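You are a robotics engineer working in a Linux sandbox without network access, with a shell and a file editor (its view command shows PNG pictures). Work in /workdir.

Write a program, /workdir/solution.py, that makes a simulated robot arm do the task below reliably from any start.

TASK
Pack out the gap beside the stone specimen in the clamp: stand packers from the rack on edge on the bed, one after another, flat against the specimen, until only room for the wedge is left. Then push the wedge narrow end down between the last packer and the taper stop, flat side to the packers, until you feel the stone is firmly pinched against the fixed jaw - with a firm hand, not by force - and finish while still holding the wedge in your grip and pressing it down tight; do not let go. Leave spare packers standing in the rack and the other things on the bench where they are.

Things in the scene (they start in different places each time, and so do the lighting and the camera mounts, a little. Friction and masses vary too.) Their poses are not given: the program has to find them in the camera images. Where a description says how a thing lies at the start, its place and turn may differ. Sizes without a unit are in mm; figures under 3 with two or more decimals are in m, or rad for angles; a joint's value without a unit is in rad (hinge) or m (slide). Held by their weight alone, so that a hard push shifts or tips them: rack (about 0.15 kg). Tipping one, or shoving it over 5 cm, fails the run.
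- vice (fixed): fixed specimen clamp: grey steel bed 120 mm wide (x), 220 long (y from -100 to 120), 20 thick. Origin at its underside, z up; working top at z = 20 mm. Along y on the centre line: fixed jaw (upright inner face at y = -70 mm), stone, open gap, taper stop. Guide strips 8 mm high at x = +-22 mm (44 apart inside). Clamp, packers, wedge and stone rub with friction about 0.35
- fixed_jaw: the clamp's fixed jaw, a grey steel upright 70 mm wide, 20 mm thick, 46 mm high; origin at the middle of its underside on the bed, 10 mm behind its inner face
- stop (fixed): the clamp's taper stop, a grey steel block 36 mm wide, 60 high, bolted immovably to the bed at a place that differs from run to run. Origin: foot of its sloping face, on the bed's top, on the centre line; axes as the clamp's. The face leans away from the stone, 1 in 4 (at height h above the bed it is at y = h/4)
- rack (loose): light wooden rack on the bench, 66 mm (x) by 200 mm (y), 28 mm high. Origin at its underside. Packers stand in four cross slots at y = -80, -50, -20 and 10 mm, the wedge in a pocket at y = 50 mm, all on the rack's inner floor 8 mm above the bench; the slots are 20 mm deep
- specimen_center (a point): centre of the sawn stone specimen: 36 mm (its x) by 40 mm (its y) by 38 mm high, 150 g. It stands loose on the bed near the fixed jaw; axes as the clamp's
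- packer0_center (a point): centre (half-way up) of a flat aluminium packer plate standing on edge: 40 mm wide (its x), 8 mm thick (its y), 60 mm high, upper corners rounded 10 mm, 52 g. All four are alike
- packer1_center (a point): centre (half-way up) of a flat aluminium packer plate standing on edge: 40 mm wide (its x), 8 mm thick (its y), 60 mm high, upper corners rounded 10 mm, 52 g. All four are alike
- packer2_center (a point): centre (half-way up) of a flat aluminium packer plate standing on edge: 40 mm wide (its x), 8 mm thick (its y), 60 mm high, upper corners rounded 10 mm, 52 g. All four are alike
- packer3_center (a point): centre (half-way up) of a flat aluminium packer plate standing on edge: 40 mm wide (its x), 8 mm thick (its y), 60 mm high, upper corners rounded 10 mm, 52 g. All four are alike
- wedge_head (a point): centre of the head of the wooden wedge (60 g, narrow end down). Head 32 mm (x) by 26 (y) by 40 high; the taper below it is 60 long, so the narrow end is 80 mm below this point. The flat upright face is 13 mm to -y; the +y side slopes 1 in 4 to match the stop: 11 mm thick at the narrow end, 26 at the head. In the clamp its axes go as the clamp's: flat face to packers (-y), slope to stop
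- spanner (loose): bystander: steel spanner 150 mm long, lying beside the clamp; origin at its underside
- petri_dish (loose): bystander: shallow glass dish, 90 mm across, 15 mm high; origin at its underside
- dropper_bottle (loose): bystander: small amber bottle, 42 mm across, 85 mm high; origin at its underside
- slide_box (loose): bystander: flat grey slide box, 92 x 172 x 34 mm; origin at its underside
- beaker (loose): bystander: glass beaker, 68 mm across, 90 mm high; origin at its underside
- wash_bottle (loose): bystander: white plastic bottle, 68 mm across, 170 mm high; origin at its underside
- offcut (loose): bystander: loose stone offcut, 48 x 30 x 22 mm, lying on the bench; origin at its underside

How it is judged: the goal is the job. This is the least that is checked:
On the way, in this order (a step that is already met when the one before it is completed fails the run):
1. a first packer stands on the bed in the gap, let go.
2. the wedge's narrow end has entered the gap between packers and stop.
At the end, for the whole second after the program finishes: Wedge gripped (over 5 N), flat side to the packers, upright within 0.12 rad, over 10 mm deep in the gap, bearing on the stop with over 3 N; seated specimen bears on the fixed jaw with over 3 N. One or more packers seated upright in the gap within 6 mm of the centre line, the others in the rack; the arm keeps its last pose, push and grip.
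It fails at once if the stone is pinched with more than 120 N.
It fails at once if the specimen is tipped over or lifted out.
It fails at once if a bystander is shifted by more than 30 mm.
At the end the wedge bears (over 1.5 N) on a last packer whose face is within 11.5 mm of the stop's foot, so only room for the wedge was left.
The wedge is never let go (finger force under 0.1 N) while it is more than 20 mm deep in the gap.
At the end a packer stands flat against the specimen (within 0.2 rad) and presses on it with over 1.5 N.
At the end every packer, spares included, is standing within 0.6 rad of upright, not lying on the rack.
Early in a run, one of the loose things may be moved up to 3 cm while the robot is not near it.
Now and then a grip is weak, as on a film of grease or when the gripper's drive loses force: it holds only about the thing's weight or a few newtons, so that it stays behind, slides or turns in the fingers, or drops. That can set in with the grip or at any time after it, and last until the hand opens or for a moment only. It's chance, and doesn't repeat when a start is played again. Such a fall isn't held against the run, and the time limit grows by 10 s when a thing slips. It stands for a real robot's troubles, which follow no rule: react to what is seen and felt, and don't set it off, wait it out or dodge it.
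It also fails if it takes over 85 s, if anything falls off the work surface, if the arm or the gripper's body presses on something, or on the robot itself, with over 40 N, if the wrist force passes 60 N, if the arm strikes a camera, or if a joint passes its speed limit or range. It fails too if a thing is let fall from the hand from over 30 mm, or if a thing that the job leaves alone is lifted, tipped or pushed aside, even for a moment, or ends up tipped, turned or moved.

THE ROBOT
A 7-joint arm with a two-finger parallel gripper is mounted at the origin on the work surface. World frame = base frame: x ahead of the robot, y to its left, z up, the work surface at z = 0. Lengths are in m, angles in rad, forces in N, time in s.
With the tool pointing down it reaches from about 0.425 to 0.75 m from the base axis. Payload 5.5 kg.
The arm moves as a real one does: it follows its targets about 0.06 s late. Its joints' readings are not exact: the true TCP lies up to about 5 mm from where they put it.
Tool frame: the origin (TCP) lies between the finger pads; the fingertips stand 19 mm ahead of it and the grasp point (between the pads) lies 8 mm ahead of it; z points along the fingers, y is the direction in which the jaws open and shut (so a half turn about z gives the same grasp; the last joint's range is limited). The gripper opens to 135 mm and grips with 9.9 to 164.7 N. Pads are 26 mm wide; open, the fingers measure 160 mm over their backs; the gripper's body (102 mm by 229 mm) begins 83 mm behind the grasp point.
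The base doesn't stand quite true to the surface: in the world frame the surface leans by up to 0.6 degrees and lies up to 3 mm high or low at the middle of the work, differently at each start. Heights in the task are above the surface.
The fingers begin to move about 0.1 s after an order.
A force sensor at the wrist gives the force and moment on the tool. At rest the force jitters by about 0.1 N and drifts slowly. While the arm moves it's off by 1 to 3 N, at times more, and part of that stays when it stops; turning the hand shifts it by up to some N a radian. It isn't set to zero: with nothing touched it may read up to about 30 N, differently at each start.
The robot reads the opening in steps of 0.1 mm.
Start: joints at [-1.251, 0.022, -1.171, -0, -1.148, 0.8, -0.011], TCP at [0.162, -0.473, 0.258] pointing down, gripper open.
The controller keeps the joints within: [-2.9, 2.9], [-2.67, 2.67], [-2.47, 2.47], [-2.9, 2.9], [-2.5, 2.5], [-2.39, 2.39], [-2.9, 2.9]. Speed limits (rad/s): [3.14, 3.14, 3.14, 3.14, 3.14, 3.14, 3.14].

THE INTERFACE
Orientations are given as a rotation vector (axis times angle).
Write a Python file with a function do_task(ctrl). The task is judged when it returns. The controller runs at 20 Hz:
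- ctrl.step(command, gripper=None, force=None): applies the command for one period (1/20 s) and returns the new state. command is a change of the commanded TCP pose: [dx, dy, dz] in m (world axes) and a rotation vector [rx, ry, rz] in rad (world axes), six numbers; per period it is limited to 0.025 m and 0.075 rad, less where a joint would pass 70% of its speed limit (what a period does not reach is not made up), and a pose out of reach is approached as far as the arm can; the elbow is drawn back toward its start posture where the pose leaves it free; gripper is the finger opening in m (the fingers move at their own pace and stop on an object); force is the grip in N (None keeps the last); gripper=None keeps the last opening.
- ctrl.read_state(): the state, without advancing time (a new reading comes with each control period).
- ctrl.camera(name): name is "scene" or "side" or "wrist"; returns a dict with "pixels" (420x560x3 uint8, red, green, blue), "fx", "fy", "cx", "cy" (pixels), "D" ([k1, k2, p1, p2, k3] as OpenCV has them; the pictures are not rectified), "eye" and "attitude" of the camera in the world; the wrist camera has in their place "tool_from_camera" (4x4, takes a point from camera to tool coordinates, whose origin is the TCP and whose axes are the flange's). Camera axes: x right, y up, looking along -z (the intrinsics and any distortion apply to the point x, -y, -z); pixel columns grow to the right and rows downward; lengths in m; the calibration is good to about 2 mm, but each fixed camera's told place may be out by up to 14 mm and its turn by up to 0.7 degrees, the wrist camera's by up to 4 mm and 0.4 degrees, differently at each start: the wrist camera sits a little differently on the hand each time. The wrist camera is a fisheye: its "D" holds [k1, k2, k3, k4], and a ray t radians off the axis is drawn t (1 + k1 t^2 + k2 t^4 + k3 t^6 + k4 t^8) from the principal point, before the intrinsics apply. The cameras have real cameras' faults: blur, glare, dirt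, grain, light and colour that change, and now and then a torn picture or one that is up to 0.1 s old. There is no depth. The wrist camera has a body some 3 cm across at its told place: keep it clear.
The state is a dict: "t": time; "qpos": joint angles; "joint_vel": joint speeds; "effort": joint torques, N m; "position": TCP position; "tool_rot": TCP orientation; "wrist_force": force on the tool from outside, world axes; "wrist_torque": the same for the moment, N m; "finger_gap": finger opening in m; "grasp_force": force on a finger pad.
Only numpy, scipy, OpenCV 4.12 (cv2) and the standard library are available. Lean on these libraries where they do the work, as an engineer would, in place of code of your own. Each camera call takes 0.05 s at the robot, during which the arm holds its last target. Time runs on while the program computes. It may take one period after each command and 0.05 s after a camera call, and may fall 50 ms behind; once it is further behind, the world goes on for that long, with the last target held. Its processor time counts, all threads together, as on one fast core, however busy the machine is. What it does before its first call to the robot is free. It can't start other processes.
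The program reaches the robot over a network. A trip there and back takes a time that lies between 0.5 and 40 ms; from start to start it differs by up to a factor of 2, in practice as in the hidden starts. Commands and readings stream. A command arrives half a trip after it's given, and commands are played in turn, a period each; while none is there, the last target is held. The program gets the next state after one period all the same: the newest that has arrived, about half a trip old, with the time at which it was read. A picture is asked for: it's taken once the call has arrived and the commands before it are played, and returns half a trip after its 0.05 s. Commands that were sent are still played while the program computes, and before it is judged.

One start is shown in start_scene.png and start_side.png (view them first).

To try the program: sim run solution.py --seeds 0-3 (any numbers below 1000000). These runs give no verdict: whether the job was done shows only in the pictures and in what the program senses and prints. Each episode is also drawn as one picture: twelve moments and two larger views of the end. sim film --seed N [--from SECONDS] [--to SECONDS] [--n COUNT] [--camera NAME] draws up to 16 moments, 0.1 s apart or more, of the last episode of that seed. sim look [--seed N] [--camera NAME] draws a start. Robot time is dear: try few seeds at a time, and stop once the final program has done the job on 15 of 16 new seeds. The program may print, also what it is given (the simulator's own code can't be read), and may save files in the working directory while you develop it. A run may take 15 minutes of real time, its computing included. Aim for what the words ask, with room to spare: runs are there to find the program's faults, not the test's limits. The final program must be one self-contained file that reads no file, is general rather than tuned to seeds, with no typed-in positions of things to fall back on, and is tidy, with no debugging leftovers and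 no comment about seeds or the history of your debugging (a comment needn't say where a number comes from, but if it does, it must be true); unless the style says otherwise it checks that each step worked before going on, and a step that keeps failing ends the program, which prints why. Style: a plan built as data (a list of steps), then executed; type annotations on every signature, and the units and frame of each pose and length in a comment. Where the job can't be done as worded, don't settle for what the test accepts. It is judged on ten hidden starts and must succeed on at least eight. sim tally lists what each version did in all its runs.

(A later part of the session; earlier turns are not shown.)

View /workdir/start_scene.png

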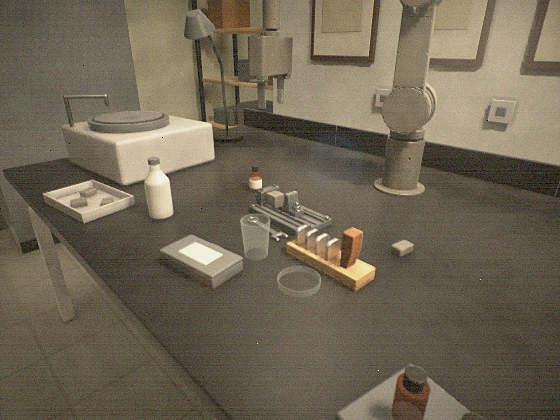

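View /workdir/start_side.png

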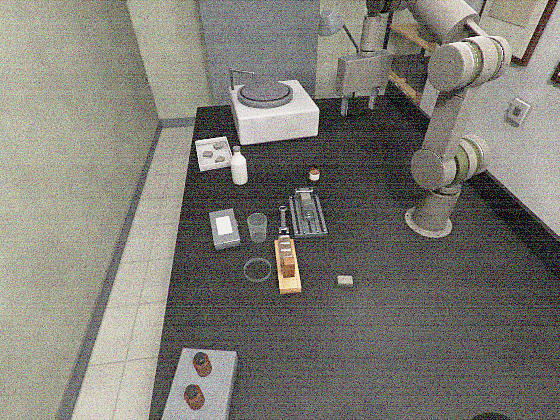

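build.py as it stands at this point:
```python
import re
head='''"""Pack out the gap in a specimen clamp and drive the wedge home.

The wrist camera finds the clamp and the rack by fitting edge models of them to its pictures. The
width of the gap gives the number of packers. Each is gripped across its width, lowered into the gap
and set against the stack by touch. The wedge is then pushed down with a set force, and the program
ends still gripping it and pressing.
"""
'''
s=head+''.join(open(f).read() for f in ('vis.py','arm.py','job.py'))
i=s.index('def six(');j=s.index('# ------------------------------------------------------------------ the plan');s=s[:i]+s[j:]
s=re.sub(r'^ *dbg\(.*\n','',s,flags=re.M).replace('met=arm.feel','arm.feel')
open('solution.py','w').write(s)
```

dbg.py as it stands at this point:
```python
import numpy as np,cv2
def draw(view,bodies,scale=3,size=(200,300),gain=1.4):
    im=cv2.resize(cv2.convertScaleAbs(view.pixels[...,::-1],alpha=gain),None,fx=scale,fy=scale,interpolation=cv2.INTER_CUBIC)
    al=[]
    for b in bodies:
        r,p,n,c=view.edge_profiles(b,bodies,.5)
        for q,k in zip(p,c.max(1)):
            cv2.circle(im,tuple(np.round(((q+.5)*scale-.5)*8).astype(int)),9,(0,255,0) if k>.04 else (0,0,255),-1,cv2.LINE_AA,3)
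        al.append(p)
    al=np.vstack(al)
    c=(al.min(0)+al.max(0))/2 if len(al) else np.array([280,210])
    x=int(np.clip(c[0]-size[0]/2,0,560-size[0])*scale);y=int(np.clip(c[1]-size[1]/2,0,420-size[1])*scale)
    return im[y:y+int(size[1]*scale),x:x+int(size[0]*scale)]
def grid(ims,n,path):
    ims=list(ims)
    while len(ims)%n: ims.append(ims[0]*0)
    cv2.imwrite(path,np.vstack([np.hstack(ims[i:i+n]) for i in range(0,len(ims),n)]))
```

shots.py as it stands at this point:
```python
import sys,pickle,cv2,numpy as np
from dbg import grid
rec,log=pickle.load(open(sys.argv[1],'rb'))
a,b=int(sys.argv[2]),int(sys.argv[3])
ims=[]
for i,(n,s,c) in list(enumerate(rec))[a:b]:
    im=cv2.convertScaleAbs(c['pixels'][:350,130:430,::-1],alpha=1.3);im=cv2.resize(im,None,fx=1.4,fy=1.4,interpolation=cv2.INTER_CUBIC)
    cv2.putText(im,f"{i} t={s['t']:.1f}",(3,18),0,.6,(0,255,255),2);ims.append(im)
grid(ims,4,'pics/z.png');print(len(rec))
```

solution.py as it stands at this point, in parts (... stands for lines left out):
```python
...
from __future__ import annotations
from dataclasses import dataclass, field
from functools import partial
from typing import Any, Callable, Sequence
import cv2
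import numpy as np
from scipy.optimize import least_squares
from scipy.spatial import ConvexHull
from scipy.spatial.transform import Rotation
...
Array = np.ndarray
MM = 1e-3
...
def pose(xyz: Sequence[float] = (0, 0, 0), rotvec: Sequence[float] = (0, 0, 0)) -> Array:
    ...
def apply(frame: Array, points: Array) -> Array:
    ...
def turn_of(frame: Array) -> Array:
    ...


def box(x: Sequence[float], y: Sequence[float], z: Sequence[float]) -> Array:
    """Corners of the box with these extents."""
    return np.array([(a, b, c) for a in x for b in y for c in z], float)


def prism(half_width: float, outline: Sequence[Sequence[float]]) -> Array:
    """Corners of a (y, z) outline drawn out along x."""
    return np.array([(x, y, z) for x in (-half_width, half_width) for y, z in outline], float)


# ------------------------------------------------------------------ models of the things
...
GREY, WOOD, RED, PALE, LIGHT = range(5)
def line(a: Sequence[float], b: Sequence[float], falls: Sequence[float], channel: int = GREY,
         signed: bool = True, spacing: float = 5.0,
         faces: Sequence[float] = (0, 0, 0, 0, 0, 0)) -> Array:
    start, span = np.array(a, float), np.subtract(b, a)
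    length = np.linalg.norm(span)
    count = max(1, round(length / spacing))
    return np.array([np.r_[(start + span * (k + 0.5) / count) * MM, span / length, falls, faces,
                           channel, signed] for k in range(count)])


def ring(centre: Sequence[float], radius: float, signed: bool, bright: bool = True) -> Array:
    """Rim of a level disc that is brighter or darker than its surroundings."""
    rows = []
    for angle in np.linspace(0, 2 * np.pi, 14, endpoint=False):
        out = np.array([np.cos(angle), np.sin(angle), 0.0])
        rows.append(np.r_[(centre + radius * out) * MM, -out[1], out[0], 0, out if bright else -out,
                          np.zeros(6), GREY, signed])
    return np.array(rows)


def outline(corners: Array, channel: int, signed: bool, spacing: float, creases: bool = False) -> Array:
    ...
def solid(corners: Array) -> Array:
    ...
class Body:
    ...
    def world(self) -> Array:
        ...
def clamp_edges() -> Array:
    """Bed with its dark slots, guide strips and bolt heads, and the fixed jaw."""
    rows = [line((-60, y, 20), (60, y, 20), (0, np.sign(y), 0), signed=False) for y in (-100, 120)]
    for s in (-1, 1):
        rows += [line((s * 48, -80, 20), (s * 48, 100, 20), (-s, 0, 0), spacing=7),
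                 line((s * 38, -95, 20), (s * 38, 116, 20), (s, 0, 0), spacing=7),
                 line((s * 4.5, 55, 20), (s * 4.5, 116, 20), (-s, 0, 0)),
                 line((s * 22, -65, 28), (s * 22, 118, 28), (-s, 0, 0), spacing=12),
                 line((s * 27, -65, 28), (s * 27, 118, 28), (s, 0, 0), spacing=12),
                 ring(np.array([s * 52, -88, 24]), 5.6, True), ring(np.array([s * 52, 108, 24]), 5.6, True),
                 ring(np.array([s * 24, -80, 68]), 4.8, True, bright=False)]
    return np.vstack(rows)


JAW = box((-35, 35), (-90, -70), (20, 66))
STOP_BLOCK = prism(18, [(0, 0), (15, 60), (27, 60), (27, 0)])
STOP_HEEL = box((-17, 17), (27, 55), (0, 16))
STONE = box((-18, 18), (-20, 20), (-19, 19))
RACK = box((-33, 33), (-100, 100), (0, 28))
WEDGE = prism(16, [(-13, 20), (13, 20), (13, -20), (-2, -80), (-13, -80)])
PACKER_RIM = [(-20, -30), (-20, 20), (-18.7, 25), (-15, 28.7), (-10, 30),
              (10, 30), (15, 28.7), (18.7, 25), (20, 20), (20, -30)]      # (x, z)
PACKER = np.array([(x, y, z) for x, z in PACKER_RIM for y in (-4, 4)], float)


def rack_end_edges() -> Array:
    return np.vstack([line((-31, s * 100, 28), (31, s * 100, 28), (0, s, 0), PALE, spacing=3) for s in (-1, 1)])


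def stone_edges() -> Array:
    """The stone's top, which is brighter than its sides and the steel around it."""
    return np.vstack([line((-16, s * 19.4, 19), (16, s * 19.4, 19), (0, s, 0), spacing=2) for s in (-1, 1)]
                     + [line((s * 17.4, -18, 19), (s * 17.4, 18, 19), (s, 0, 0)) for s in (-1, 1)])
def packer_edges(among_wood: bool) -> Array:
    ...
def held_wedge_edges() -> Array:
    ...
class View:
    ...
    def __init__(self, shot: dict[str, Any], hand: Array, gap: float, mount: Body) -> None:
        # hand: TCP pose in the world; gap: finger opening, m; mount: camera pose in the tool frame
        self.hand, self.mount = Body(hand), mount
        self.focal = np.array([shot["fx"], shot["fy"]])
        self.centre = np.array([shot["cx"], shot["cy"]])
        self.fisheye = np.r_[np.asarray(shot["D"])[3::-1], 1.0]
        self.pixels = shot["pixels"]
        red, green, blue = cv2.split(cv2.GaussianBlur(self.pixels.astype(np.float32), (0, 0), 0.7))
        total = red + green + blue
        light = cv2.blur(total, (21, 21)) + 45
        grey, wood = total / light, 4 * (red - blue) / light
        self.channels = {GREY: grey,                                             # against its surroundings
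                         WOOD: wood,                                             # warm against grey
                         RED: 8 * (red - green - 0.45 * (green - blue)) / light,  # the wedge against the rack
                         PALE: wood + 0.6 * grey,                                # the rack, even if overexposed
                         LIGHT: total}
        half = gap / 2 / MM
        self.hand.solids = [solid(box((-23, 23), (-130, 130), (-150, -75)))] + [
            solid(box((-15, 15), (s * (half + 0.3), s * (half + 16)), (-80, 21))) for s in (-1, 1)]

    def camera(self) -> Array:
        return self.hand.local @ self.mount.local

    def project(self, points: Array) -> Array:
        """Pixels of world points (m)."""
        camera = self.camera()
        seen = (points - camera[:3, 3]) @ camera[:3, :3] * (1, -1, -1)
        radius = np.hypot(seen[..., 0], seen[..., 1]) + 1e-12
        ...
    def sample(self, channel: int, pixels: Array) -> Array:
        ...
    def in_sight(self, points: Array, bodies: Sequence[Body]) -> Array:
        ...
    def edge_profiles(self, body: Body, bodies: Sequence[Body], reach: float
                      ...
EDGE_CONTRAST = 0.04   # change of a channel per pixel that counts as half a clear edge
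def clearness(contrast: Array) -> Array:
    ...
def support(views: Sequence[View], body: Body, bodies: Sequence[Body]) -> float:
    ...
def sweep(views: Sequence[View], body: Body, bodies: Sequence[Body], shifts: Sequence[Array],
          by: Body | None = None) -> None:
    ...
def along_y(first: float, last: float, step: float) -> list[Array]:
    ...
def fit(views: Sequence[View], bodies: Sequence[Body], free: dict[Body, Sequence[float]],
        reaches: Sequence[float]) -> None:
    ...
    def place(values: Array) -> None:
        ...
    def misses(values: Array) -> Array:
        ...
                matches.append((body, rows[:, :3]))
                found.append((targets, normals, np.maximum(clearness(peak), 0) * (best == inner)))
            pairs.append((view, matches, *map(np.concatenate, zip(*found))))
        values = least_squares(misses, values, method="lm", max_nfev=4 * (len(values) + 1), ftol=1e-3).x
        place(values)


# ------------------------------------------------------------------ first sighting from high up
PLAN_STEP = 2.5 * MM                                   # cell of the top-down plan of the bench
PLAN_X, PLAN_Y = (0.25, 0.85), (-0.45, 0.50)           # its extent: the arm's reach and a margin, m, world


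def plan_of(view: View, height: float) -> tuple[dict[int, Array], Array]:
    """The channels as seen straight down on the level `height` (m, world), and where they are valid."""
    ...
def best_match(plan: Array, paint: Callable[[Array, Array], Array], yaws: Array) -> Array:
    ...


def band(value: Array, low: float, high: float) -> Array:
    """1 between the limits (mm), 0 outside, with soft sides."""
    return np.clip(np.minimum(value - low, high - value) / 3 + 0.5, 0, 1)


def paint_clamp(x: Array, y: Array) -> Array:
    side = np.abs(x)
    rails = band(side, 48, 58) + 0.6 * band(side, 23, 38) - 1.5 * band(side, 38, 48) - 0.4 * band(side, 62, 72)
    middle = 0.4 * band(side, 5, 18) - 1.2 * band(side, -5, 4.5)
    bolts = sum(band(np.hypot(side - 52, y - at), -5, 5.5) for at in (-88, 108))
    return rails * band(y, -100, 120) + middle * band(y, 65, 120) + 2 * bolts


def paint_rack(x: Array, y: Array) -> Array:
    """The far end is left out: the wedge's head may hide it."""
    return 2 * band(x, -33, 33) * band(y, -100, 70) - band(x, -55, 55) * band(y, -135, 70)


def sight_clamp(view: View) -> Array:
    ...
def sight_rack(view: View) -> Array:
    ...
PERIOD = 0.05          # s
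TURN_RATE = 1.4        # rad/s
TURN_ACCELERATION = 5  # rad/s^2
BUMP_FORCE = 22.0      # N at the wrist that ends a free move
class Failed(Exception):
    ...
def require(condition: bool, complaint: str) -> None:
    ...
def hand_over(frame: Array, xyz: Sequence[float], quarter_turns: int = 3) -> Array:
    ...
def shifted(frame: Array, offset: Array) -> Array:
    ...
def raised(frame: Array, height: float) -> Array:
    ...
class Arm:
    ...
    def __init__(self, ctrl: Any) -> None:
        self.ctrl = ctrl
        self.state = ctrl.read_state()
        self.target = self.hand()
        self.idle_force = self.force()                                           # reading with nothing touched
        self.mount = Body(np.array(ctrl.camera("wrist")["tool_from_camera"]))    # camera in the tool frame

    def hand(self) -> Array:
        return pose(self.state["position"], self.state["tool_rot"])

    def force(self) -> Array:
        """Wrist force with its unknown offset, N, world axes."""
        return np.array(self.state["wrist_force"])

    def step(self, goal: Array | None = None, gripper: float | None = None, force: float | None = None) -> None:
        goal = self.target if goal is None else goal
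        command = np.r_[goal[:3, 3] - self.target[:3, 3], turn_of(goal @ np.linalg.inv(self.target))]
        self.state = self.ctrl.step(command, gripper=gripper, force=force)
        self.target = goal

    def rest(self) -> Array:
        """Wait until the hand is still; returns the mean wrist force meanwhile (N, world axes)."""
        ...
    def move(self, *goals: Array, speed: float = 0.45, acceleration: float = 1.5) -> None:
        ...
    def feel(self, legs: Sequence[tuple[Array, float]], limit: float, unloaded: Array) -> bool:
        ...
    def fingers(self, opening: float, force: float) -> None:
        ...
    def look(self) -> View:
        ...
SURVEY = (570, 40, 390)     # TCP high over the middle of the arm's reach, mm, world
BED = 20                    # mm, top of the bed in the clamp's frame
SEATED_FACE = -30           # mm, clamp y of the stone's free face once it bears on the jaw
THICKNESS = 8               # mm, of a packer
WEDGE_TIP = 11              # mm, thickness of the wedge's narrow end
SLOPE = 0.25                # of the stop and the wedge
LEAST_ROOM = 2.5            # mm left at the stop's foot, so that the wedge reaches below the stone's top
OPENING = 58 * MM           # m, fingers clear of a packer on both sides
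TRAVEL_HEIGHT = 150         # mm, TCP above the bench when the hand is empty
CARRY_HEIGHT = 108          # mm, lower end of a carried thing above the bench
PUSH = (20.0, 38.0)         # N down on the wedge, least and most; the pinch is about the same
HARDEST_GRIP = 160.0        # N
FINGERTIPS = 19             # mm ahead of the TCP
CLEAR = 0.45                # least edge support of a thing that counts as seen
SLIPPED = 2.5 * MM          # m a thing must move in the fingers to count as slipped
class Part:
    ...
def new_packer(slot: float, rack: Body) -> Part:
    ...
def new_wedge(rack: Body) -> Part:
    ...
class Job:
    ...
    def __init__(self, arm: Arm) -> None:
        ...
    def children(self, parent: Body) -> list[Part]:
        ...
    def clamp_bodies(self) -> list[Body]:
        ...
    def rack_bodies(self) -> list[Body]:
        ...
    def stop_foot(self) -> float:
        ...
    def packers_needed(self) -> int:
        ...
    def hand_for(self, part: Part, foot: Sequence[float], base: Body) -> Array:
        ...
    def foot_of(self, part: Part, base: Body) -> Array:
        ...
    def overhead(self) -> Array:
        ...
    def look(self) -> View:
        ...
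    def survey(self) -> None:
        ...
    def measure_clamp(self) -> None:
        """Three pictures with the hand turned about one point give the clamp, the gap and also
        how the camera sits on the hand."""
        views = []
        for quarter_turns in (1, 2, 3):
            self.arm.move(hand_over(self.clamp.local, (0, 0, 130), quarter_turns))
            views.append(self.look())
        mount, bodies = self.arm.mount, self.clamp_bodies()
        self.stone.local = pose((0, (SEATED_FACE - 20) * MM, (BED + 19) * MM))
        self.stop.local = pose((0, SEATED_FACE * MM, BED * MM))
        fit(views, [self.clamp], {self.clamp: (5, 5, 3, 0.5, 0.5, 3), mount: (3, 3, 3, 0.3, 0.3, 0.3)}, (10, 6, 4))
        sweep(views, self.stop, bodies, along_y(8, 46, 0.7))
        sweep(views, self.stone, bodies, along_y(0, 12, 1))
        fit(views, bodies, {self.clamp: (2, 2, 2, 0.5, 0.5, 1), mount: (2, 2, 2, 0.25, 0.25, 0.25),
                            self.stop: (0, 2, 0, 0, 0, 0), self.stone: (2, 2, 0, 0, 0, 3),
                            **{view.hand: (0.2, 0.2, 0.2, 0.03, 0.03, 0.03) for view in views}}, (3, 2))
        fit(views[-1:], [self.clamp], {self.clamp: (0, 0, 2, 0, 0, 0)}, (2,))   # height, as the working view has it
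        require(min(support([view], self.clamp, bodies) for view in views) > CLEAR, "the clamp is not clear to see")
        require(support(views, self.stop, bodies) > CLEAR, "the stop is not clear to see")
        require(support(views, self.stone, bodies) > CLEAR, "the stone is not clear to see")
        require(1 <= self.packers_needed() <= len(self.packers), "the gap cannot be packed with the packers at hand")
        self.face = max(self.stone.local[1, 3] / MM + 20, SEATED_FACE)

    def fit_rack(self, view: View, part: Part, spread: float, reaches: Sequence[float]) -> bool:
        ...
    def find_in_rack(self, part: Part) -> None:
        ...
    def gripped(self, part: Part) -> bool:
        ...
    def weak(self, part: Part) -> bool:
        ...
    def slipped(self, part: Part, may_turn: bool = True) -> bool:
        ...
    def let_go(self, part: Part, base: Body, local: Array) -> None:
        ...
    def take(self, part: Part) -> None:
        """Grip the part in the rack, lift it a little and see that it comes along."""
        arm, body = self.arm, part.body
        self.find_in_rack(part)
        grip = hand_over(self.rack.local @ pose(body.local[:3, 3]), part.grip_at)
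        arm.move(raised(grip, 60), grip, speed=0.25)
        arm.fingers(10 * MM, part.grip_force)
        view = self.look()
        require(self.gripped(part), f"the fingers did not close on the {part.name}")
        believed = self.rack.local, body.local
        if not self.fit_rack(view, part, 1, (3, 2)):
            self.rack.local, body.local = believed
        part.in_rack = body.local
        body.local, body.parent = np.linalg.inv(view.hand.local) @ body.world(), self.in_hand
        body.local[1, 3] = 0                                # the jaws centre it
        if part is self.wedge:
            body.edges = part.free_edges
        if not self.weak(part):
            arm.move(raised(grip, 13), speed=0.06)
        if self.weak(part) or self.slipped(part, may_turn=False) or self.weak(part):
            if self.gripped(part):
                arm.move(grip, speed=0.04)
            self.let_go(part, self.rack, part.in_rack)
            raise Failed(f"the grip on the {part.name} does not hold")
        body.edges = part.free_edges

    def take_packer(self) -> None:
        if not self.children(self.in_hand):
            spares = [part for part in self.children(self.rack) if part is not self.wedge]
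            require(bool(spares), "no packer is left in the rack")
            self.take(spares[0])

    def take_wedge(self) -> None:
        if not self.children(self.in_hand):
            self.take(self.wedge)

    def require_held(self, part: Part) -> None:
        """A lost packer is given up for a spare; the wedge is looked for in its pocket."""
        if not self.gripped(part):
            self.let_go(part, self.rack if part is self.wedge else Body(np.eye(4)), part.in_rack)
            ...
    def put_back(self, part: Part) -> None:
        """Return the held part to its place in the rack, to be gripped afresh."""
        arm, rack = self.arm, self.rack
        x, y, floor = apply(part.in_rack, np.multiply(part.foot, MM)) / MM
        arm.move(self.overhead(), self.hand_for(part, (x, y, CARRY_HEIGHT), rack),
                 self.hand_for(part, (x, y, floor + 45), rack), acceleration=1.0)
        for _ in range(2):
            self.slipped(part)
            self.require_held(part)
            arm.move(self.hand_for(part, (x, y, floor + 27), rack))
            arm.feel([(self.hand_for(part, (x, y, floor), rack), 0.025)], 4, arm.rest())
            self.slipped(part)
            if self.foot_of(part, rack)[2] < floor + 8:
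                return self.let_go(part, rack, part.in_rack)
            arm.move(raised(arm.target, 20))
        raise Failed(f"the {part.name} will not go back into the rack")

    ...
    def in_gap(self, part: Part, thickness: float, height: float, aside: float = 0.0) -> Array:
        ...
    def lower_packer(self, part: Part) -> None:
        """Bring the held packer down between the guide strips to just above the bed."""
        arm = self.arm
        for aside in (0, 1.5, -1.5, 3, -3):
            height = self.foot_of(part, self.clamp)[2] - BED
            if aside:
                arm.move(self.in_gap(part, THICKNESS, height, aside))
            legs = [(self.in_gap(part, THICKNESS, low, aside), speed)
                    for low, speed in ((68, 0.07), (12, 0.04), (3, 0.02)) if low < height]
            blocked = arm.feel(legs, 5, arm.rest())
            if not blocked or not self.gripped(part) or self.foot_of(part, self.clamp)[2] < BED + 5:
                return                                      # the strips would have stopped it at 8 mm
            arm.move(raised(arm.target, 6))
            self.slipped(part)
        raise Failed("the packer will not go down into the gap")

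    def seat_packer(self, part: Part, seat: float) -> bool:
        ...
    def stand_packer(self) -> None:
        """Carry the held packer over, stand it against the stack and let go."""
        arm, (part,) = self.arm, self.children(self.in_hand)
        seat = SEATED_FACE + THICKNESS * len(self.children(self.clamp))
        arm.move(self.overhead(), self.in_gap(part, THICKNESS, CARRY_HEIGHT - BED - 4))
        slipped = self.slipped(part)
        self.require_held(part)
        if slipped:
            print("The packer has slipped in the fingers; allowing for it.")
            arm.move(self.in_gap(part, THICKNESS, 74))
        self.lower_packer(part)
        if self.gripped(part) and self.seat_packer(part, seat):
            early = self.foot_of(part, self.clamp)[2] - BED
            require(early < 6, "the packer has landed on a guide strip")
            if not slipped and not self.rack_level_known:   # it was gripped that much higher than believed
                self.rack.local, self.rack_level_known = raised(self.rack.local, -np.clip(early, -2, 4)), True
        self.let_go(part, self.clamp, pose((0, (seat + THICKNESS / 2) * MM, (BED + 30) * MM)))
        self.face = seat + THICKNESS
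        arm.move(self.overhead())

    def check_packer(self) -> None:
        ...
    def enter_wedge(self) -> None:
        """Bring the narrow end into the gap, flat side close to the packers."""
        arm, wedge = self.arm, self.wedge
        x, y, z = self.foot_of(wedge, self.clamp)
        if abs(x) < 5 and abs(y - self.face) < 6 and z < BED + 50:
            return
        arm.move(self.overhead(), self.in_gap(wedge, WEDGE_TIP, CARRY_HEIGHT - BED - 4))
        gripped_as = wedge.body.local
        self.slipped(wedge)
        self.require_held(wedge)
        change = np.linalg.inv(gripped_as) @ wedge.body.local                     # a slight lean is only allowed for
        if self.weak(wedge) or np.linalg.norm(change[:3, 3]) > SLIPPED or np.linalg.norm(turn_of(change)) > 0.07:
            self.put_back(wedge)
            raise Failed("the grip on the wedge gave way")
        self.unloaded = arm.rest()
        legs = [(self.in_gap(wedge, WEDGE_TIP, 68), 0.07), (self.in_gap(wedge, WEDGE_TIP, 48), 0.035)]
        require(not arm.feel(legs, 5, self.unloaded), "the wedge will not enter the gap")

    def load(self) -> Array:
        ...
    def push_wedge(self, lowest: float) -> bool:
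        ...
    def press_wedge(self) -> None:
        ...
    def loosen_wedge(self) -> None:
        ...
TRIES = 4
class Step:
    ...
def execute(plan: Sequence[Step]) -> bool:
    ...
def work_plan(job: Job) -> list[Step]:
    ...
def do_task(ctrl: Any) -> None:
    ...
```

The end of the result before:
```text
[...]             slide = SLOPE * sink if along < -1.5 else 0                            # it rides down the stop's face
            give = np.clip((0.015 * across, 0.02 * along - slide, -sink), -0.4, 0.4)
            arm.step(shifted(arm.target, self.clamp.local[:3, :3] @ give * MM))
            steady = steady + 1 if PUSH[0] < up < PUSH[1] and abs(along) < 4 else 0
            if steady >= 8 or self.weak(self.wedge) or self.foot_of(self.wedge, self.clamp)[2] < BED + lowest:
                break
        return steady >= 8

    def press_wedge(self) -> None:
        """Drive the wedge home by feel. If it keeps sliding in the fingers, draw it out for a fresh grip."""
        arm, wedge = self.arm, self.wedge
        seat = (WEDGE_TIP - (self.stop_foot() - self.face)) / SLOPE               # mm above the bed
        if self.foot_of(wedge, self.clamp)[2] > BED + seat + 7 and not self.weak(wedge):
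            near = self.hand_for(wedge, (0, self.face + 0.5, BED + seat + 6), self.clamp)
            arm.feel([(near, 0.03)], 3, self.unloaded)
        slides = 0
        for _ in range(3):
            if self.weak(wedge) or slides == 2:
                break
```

```bash
cd /workdir; python3 - <<'E'
def rep(a,b,n=1):
    global s
    assert s.count(a)==n,(a,s.count(a)); s=s.replace(a,b)
s=open('vis.py').read()
rep('"""Corners of the box with these extents."""','"""Corners of the box with these extents (mm, own frame)."""')
rep('"""Corners of a (y, z) outline drawn out along x."""','"""Corners of a (y, z) profile drawn out along x (mm, own frame)."""')
rep("half_width: float, outline:","half_width: float, profile:");rep("for y, z in outline]","for y, z in profile]")
rep("radius: float, signed: bool, bright","radius: float, bright");rep("np.zeros(6), GREY, signed])","np.zeros(6), GREY, True])")
rep("5.6, True)","5.6)",2);rep("4.8, True, bright","4.8, bright")
rep("""0, 0, 0, 0, 0, 0)) -> Array:
""",'''0, 0, 0, 0, 0, 0)) -> Array:
    """Samples of the straight edge from `a` to `b`, about `spacing` mm apart."""
''')
rep("guide strips and bolt heads, and the fixed jaw.","guide strips and bolt heads, and the bolt heads on the fixed jaw.")
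rep("JAW = box(","# Corners in mm: the jaw's in the clamp's frame, the others in their own.\nJAW = box(")
rep("(20, -30)]      # (x, z)","(20, -30)]      # (x, z), mm")
rep("def rack_end_edges() -> Array:\n",'def rack_end_edges() -> Array:\n    """The two short sides of the rack\'s top."""\n')
rep("""        self.channels = {GREY: grey,                                             # against its surroundings
                         WOOD: wood,                                             # warm against grey
                         RED: 8 * (red - green - 0.45 * (green - blue)) / light,  # the wedge against the rack
                         PALE: wood + 0.6 * grey,                                # the rack, even if overexposed
                         LIGHT: total}
        half = gap / 2 / MM
""","""        self.channels = {GREY: grey,                                              # brightness against the surroundings
                         WOOD: wood,                                              # warm against grey
                         RED: 8 * (red - green - 0.45 * (green - blue)) / light,  # the wedge against the rack
                         PALE: wood + 0.6 * grey,                                 # the rack, even if overexposed
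                         LIGHT: total}                                            # plain brightness
        half = gap / 2 / MM                 # the gripper's body and fingers hide things: mm, tool frame
""")
rep("    def camera(self) -> Array:\n",'    def camera(self) -> Array:\n        """World pose of the camera."""\n')
rep("def paint_clamp(x: Array, y: Array) -> Array:\n",'def paint_clamp(x: Array, y: Array) -> Array:\n    """Bright and dark parts of the bed; mm, clamp frame."""\n')
rep('"""The far end is left out: the wedge\'s head may hide it."""','"""Wood with bare bench around it; mm, rack frame. The far end is left out: the wedge may hide it."""')
rep("first sighting from high up","rough sighting")
open('vis.py','w').write(s)
s=open('arm.py').read()
rep("    def hand(self) -> Array:\n",'    def hand(self) -> Array:\n        """World pose of the TCP as the joints give it."""\n')
rep("force: float | None = None) -> None:\n",'force: float | None = None) -> None:\n        """One period towards `goal`, or holding still; finger opening in m, grip in N."""\n')
open('arm.py','w').write(s)
s=open('job.py').read()
rep("""        self.face = max(self.stone""","""        print(f"The gap is {self.stop_foot() - SEATED_FACE:.1f} mm; packers needed: {self.packers_needed()}.")
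        self.face = max(self.stone""")
rep("""            if not blocked or not self.gripped(part) or self.foot_of(part, self.clamp)[2] < BED + 5:
                return                                      # the strips would have stopped it at 8 mm
""","""            height = self.foot_of(part, self.clamp)[2] - BED
            if not blocked or not self.gripped(part) or height < 5:
                return                                      # the strips would have stopped it at 8 mm
            if height > 33:                                 # on top of the stack, which is nearer than believed
                self.face = min(self.face + 3, self.stop_foot() - THICKNESS - 1)
""")
rep("""        if self.weak(part) or self.slipped(part, may_turn=False) or self.weak(part):
""","""        if self.slipped(part, may_turn=False) or self.weak(part):
""")
rep("""                     # a slight lean is only allowed for""","""      # a slight lean alone does no harm""")
rep("""                return self.let_go(part, rack, part.in_rack)""","""                self.let_go(part, rack, part.in_rack)
                return""")
rep("    def take_packer(self) -> None:\n",'    def take_packer(self) -> None:\n        """Take the next packer, unless one is still in the hand."""\n')
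rep("    def take_wedge(self) -> None:\n",'    def take_wedge(self) -> None:\n        """Take the wedge, unless it is still in the hand."""\n')
rep("        x, y, z = self.foot_of(wedge, self.clamp)\n        if abs(x) < 5 and abs(y - self.face) < 6 and z < BED + 50:\n            return\n","        x, y, z = self.foot_of(wedge, self.clamp)\n        if abs(x) < 5 and abs(y - self.face) < 6 and z < BED + 50:                # it is in already\n            return\n")
rep("        x, y, floor = apply(part.in_rack, np.multiply(part.foot, MM)) / MM\n","        x, y, floor = apply(part.in_rack, np.multiply(part.foot, MM)) / MM        # mm, rack frame\n")
rep("        for aside in (0, 1.5, -1.5, 3, -3):\n","        for aside in (0, 1.5, -1.5, 3, -3):                 # mm, clamp x; heights are mm above the bed\n")
rep("        seat = SEATED_FACE + THICKNESS * len(self.children(self.clamp))\n","        seat = SEATED_FACE + THICKNESS * len(self.children(self.clamp))           # mm, clamp y\n")
open('job.py','w').write(s)
E
python3 build.py; awk 'length>120{print FILENAME": "FNR}' solution.py; sed -n '905,1000p' solution.py; sim run solution.py --seeds 100-103
```

```text
        """Drive the wedge home by feel. If it keeps sliding in the fingers, draw it out for a fresh grip."""
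        arm, wedge = self.arm, self.wedge
        seat = (WEDGE_TIP - (self.stop_foot() - self.face)) / SLOPE               # mm above the bed
        if self.foot_of(wedge, self.clamp)[2] > BED + seat + 7 and not self.weak(wedge):
            near = self.hand_for(wedge, (0, self.face + 0.5, BED + seat + 6), self.clamp)
            arm.feel([(near, 0.03)], 3, self.unloaded)
        slides = 0
        for _ in range(3):
            if self.weak(wedge) or slides == 2:
                break
            height = self.foot_of(wedge, self.clamp)[2] - BED
            headroom = (arm.hand()[2, 3] - self.clamp.local[2, 3]) / MM - FINGERTIPS - (BED + 62)   # over the stop
            firm = self.push_wedge(max(min(seat, height) - 4, height - headroom))
            slid = self.slipped(wedge)
            self.require_held(wedge)
            height, push = self.foot_of(wedge, self.clamp)[2] - BED, self.load()[2]
            if firm and not self.weak(wedge) and push > PUSH[0] - 3 and height > 0.5 and abs(height - seat) < 10:
                print(f"The wedge is {60 - height:.0f} mm deep and held down with {push:.0f} N.")
                return
            if slid:
                slides += 1
                arm.step(force=HARDEST_GRIP)
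        regrip = slides > 0 or self.weak(wedge)
        self.loosen_wedge()
        if regrip:
            self.put_back(wedge)
            raise Failed("the grip on the wedge gave way")
        arm.move(self.overhead())
        raise Failed("the wedge does not seat where it should")

    def loosen_wedge(self) -> None:
        """Lift the wedge a little. If it stays behind, go back down so as not to let go of it."""
        arm, wedge, start = self.arm, self.wedge, self.arm.hand()
        before = self.foot_of(wedge, self.clamp)[2]
        arm.move(raised(start, 10), speed=0.04)
        if self.slipped(wedge) and self.foot_of(wedge, self.clamp)[2] < before + 3:
            arm.feel([(start, 0.02)], 10, self.unloaded)
            self.slipped(wedge)
            raise Failed("the wedge slides in the fingers and will not come out")


# ------------------------------------------------------------------ the plan
TRIES = 4


@dataclass(frozen=True)
class Step:
    name: str
    action: Callable[[], None]
    back: int = 0       # how many steps to go back before trying again


def execute(plan: Sequence[Step]) -> bool:
    """Run the steps in turn; False, with the reason printed, if one keeps failing."""
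    failures, index = [0] * len(plan), 0
    while index < len(plan):
        step = plan[index]
        try:
            step.action()
            index += 1
        except Failed as reason:
            failures[index] += 1
            if failures[index] >= TRIES:
                print(f"Giving up at '{step.name}': {reason}.")
                return False
            print(f"'{step.name}': {reason}; trying again.")
            index -= step.back
    return True


def work_plan(job: Job) -> list[Step]:
    plan = []
    for number in range(1, job.packers_needed() + 1):
        plan += [Step(f"take packer {number}", job.take_packer),
                 Step(f"stand packer {number} in the gap", job.stand_packer, back=1),
                 Step(f"check packer {number}", job.check_packer)]
    return plan + [Step("take the wedge", job.take_wedge),
                   Step("enter the wedge", job.enter_wedge, back=1),
                   Step("press the wedge tight", job.press_wedge, back=2)]


def do_task(ctrl: Any) -> None:
    job = Job(Arm(ctrl))
    looking = [Step("survey the bench", job.survey), Step("measure the clamp", job.measure_clamp, back=1)]
    if execute(looking) and execute(work_plan(job)):
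        print("Done.")
seed 100: ran (43.36 s, 0.82 s of it while the program computed)
  peaks (forces smoothed over 0.04 s; joint_speed as a share of its limit): {'wrist_N': 22.61, 'joint_speed': 0.45}
  printed:
    The gap is 25.1 mm; packers needed: 2.
    The wedge is 52 mm deep and held down with 21 N.
    Done.
seed 101: ran (59.9 s, 1.18 s of it while the program computed)
  peaks (forces smoothed over 0.04 s; joint_speed as a share of its limit): {'wrist_N': 23.16, 'joint_speed': 0.46}
  printed:
    The gap is 31.6 mm; packers needed: 3.
    'take packer 3': the grip on the packer does not hold; trying again.
    The wedge is 44 mm deep and held down with 24 N.
    Done.
seed 102: ran (43.72 s, 1.12 s of it while the program computed)
  peaks (forces smoothed over 0.04 s; joint_speed as a share of its limit): {'wrist_N': 23.02, 'joint_speed': 0.45}
  printed:
    The gap is 22.3 mm; packers needed: 2.
    The wedge is 41 mm deep and held down with 24 N.
    Done.
seed 103: ran (32.7 s, 0.97 s of it while the program computed)
  peaks (forces smoothed over 0.04 s; joint_speed as a share of its limit): {'wrist_N': 26.43, 'joint_speed': 0.45}
  printed:
    The gap is 15.2 mm; packers needed: 1.
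    The wedge is 44 mm deep and held down with 25 N.
    Done.
seed 100 drawn, picture: /workdir/pics/film_30_100.png
seed 101 drawn, picture: /workdir/pics/film_30_101.png
seed 102 drawn, picture: /workdir/pics/film_30_102.png
seed 103 drawn, picture: /workdir/pics/film_30_103.png
4 run
```

```bash
cd /workdir; sim run solution.py --seeds 104-107 | grep -v drawn; sim run solution.py --seeds 108-111| grep -v drawn
```

View /workdir/pics/film_30_101.png

```text
seed 104: ran (59.41 s, 0.84 s of it while the program computed)
  peaks (forces smoothed over 0.04 s; joint_speed as a share of its limit): {'wrist_N': 28.0, 'joint_speed': 0.45}
  printed:
    The gap is 28.0 mm; packers needed: 3.
    'take the wedge': the grip on the wedge does not hold; trying again.
    The wedge is 33 mm deep and held down with 28 N.
    Done.
seed 105: ran (32.21 s, 0.85 s of it while the program computed)
  peaks (forces smoothed over 0.04 s; joint_speed as a share of its limit): {'wrist_N': 27.07, 'joint_speed': 0.45}
  printed:
    The gap is 17.3 mm; packers needed: 1.
    The wedge is 53 mm deep and held down with 28 N.
    Done.
seed 106: ran (31.98 s, 0.83 s of it while the program computed)
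  peaks (forces smoothed over 0.04 s; joint_speed as a share of its limit): {'wrist_N': 23.49, 'joint_speed': 0.45}
  printed:
    The gap is 16.0 mm; packers needed: 1.
    The wedge is 47 mm deep and held down with 24 N.
    Done.
seed 107: ran (31.15 s, 0.85 s of it while the program computed)
  peaks (forces smoothed over 0.04 s; joint_speed as a share of its limit): {'wrist_N': 22.81, 'joint_speed': 0.48}
  printed:
    The gap is 14.6 mm; packers needed: 1.
    The wedge is 42 mm deep and held down with 24 N.
    Done.
4 run
seed 108: ran (31.49 s, 0.83 s of it while the program computed)
  peaks (forces smoothed over 0.04 s; joint_speed as a share of its limit): {'wrist_N': 24.94, 'joint_speed': 0.45}
  printed:
    The gap is 14.8 mm; packers needed: 1.
    The wedge is 42 mm deep and held down with 25 N.
    Done.
seed 109: ran (47.53 s, 0.83 s of it while the program computed)
  peaks (forces smoothed over 0.04 s; joint_speed as a share of its limit): {'wrist_N': 25.54, 'joint_speed': 0.45}
  printed:
    The gap is 23.9 mm; packers needed: 2.
    'take packer 2': the grip on the packer does not hold; trying again.
    The wedge is 47 mm deep and held down with 25 N.
    Done.
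seed 110: ran (56.08 s, 1.37 s of it while the program computed)
  peaks (forces smoothed over 0.04 s; joint_speed as a share of its limit): {'wrist_N': 27.83, 'joint_speed': 0.45}
  printed:
    'survey the bench': the clamp is not to be seen; trying again.
    The gap is 30.9 mm; packers needed: 3.
    The wedge is 42 mm deep and held down with 28 N.
    Done.
seed 111: ran (32.17 s, 1.05 s of it while the program computed)
  peaks (forces smoothed over 0.04 s; joint_speed as a share of its limit): {'wrist_N': 22.41, 'joint_speed': 0.45}
  printed:
    The gap is 15.3 mm; packers needed: 1.
    The wedge is 45 mm deep and held down with 23 N.
    Done.
4 run
```

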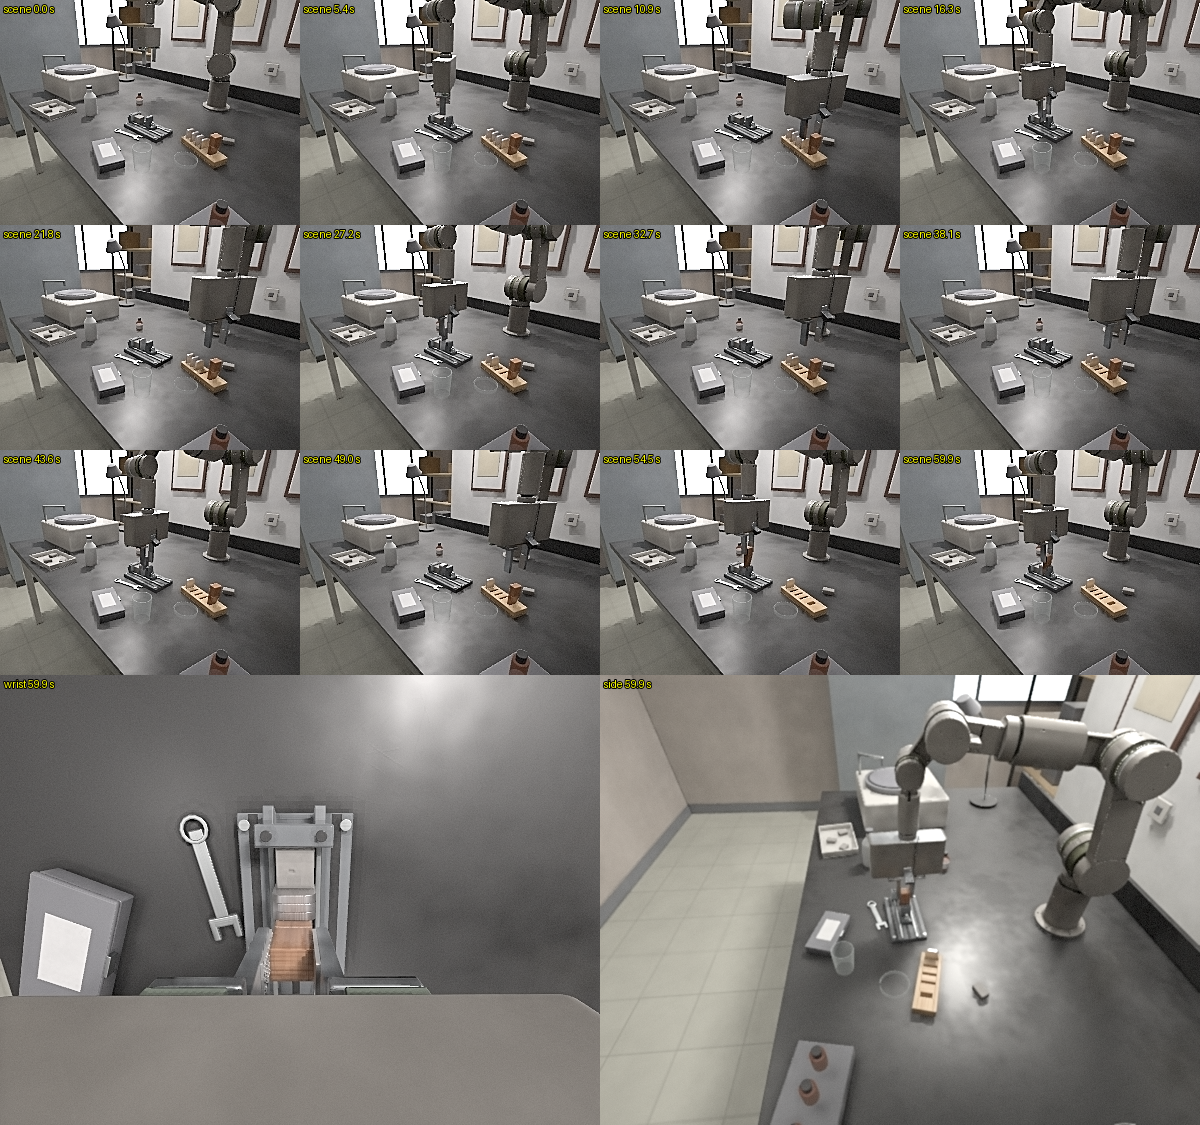

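```bash
cd /workdir; sim run solution.py --seeds 112-115 | grep -v drawn; python3 - <<'E'
import glob,cv2,numpy as np
from dbg import grid
ims=[]
for s in range(100,116):
    im=cv2.imread(sorted(glob.glob(f'pics/film_*_{s}.png'))[-1])
    w=cv2.resize(im[790:1000,225:365],(200,300),interpolation=cv2.INTER_CUBIC);d=cv2.resize(im[800:1080,780:1020],(257,300))
    t=np.hstack([w,d]);cv2.putText(t,str(s),(3,18),0,.6,(0,255,255),2);ims.append(t)
grid(ims,4,'pics/z.png')
E
sim tally solution.py | tail -25
```

View /workdir/pics/z.png

```text
seed 112: ran (34.46 s, 0.82 s of it while the program computed)
  peaks (forces smoothed over 0.04 s; joint_speed as a share of its limit): {'wrist_N': 26.83, 'joint_speed': 0.47}
  printed:
    The gap is 18.1 mm; packers needed: 1.
    'take packer 1': the grip on the packer does not hold; trying again.
    The wedge is 55 mm deep and held down with 27 N.
    Done.
seed 113: ran (58.08 s, 1.14 s of it while the program computed)
  peaks (forces smoothed over 0.04 s; joint_speed as a share of its limit): {'wrist_N': 24.97, 'joint_speed': 0.45}
  printed:
    The gap is 33.1 mm; packers needed: 3.
    The wedge is 52 mm deep and held down with 26 N.
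    Done.
seed 114: ran (54.56 s, 0.81 s of it while the program computed)
  peaks (forces smoothed over 0.04 s; joint_speed as a share of its limit): {'wrist_N': 26.25, 'joint_speed': 0.46}
  printed:
    The gap is 26.8 mm; packers needed: 3.
    The wedge is 24 mm deep and held down with 26 N.
    Done.
seed 115: ran (30.53 s, 0.82 s of it while the program computed)
  peaks (forces smoothed over 0.04 s; joint_speed as a share of its limit): {'wrist_N': 23.0, 'joint_speed': 0.51}
  printed:
    The gap is 15.7 mm; packers needed: 1.
    The wedge is 46 mm deep and held down with 24 N.
    Done.
4 run
versions 1-2: 3 runs
version 3, p1.py: 2 runs, on seeds 1,5; peak wrist force 3 N, highest fall 0 mm, largest shift of a thing to be left alone 0 mm
version 4, dev.py: 1 runs, on seeds 1; peak wrist force 63 N, highest fall 0 mm, largest shift of a thing to be left alone 0 mm
version 5, dev.py: 1 runs, on seeds 1; peak wrist force 20 N, highest fall 0 mm, largest shift of a thing to be left alone 0 mm
version 6, dev.py: 1 runs, on seeds 5; peak wrist force 27 N, highest fall 0 mm, largest shift of a thing to be left alone 0 mm
version 7, dev.py: 4 runs, on seeds 10-13; peak wrist force 34 N, highest fall 0 mm, largest shift of a thing to be left alone 0 mm
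version 8, dev.py: 4 runs, on seeds 13-16; peak wrist force 30 N, highest fall 0 mm, largest shift of a thing to be left alone 0 mm
version 9, dev.py: 6 runs, on seeds 17-22; peak wrist force 27 N, highest fall 0 mm, largest shift of a thing to be left alone 0 mm
version 10, dev1.py: 1 runs, on seeds 17; peak wrist force 21 N, highest fall 0 mm, largest shift of a thing to be left alone 0 mm
version 11, dev2.py: 1 runs, on seeds 20; peak wrist force 27 N, highest fall 0 mm, largest shift of a thing to be left alone 0 mm
version 12, dev1.py: 1 runs, on seeds 17; peak wrist force 23 N, highest fall 0 mm, largest shift of a thing to be left alone 0 mm
version 13, dev2.py: 1 runs, on seeds 15; peak wrist force 24 N, highest fall 5 mm, largest shift of a thing to be left alone 0 mm
version 14, solution.py as it stands: 16 runs, on seeds 100-115; peak wrist force 28 N, highest fall 0 mm, largest shift of a thing to be left alone 0 mm
```

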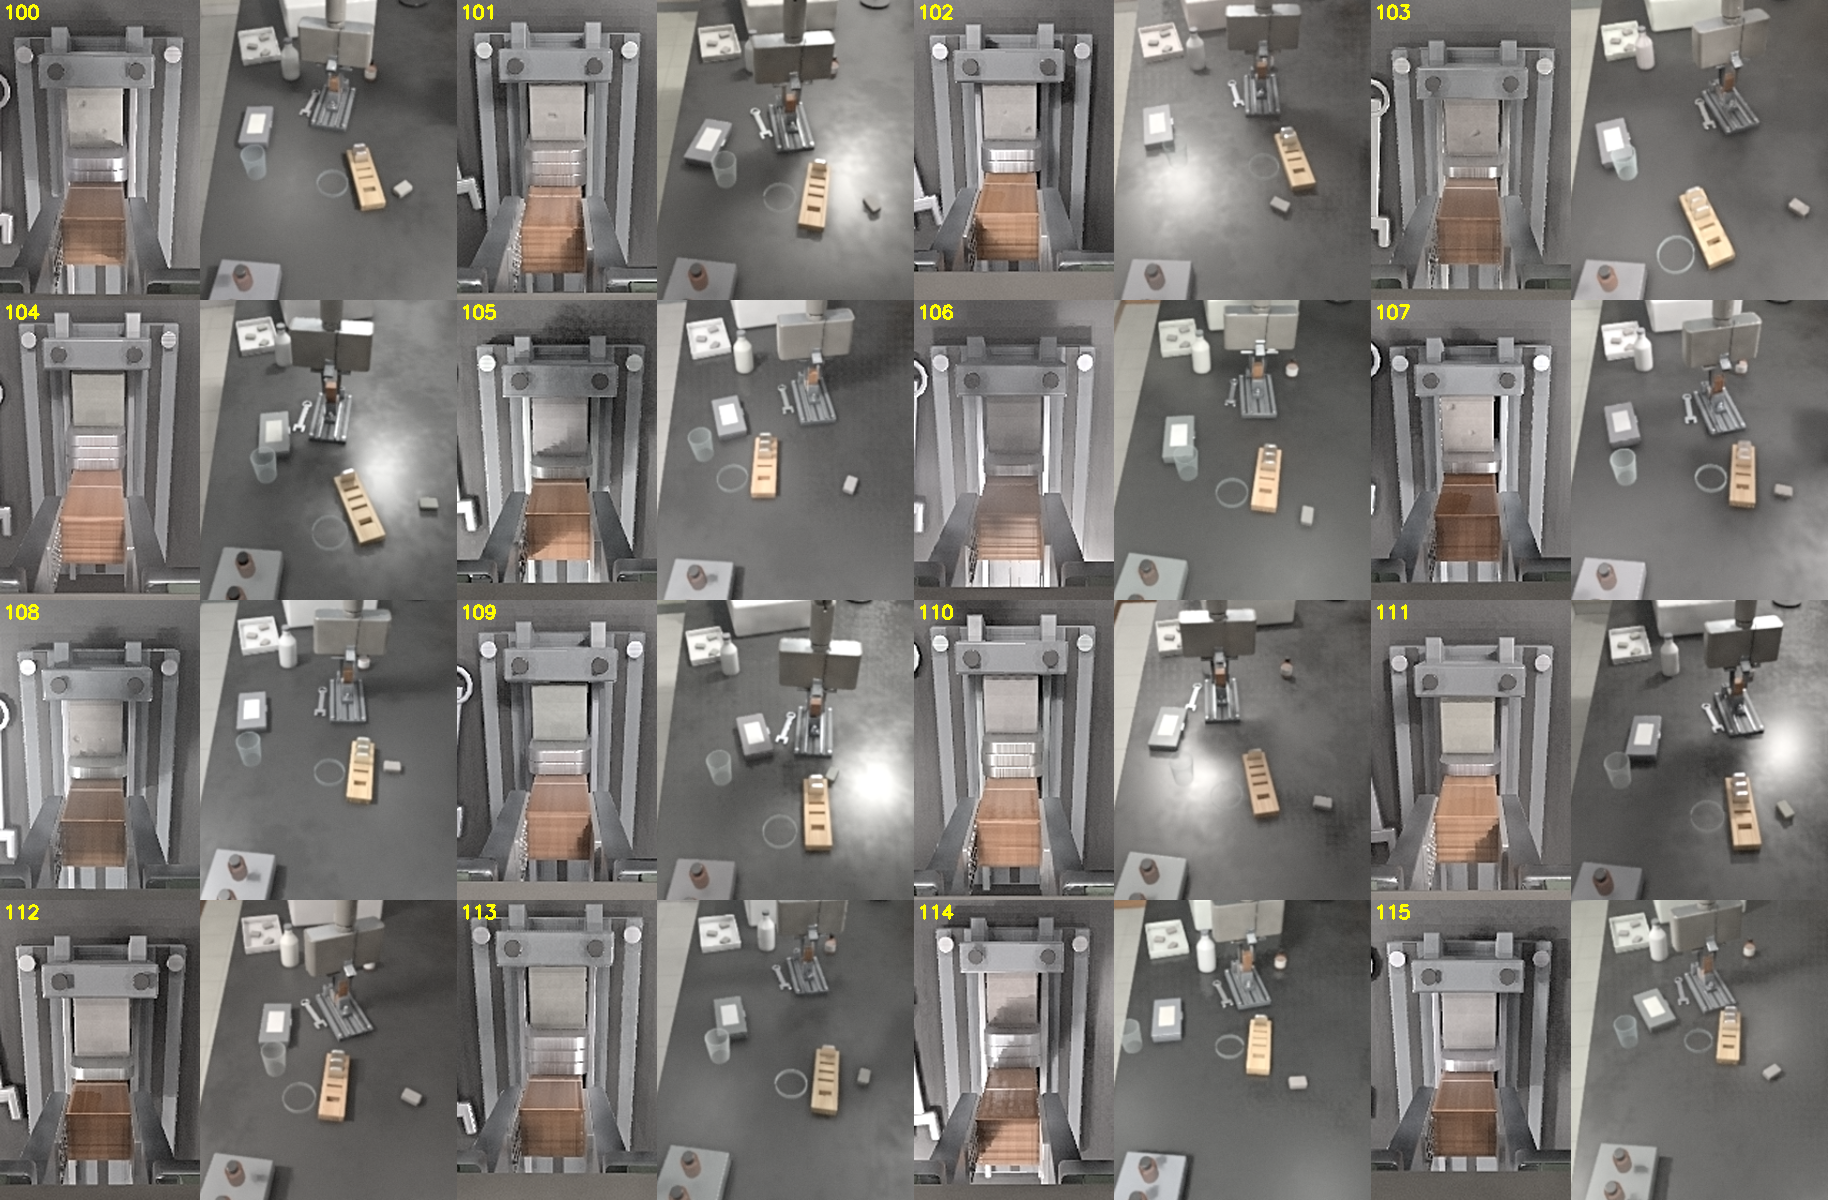

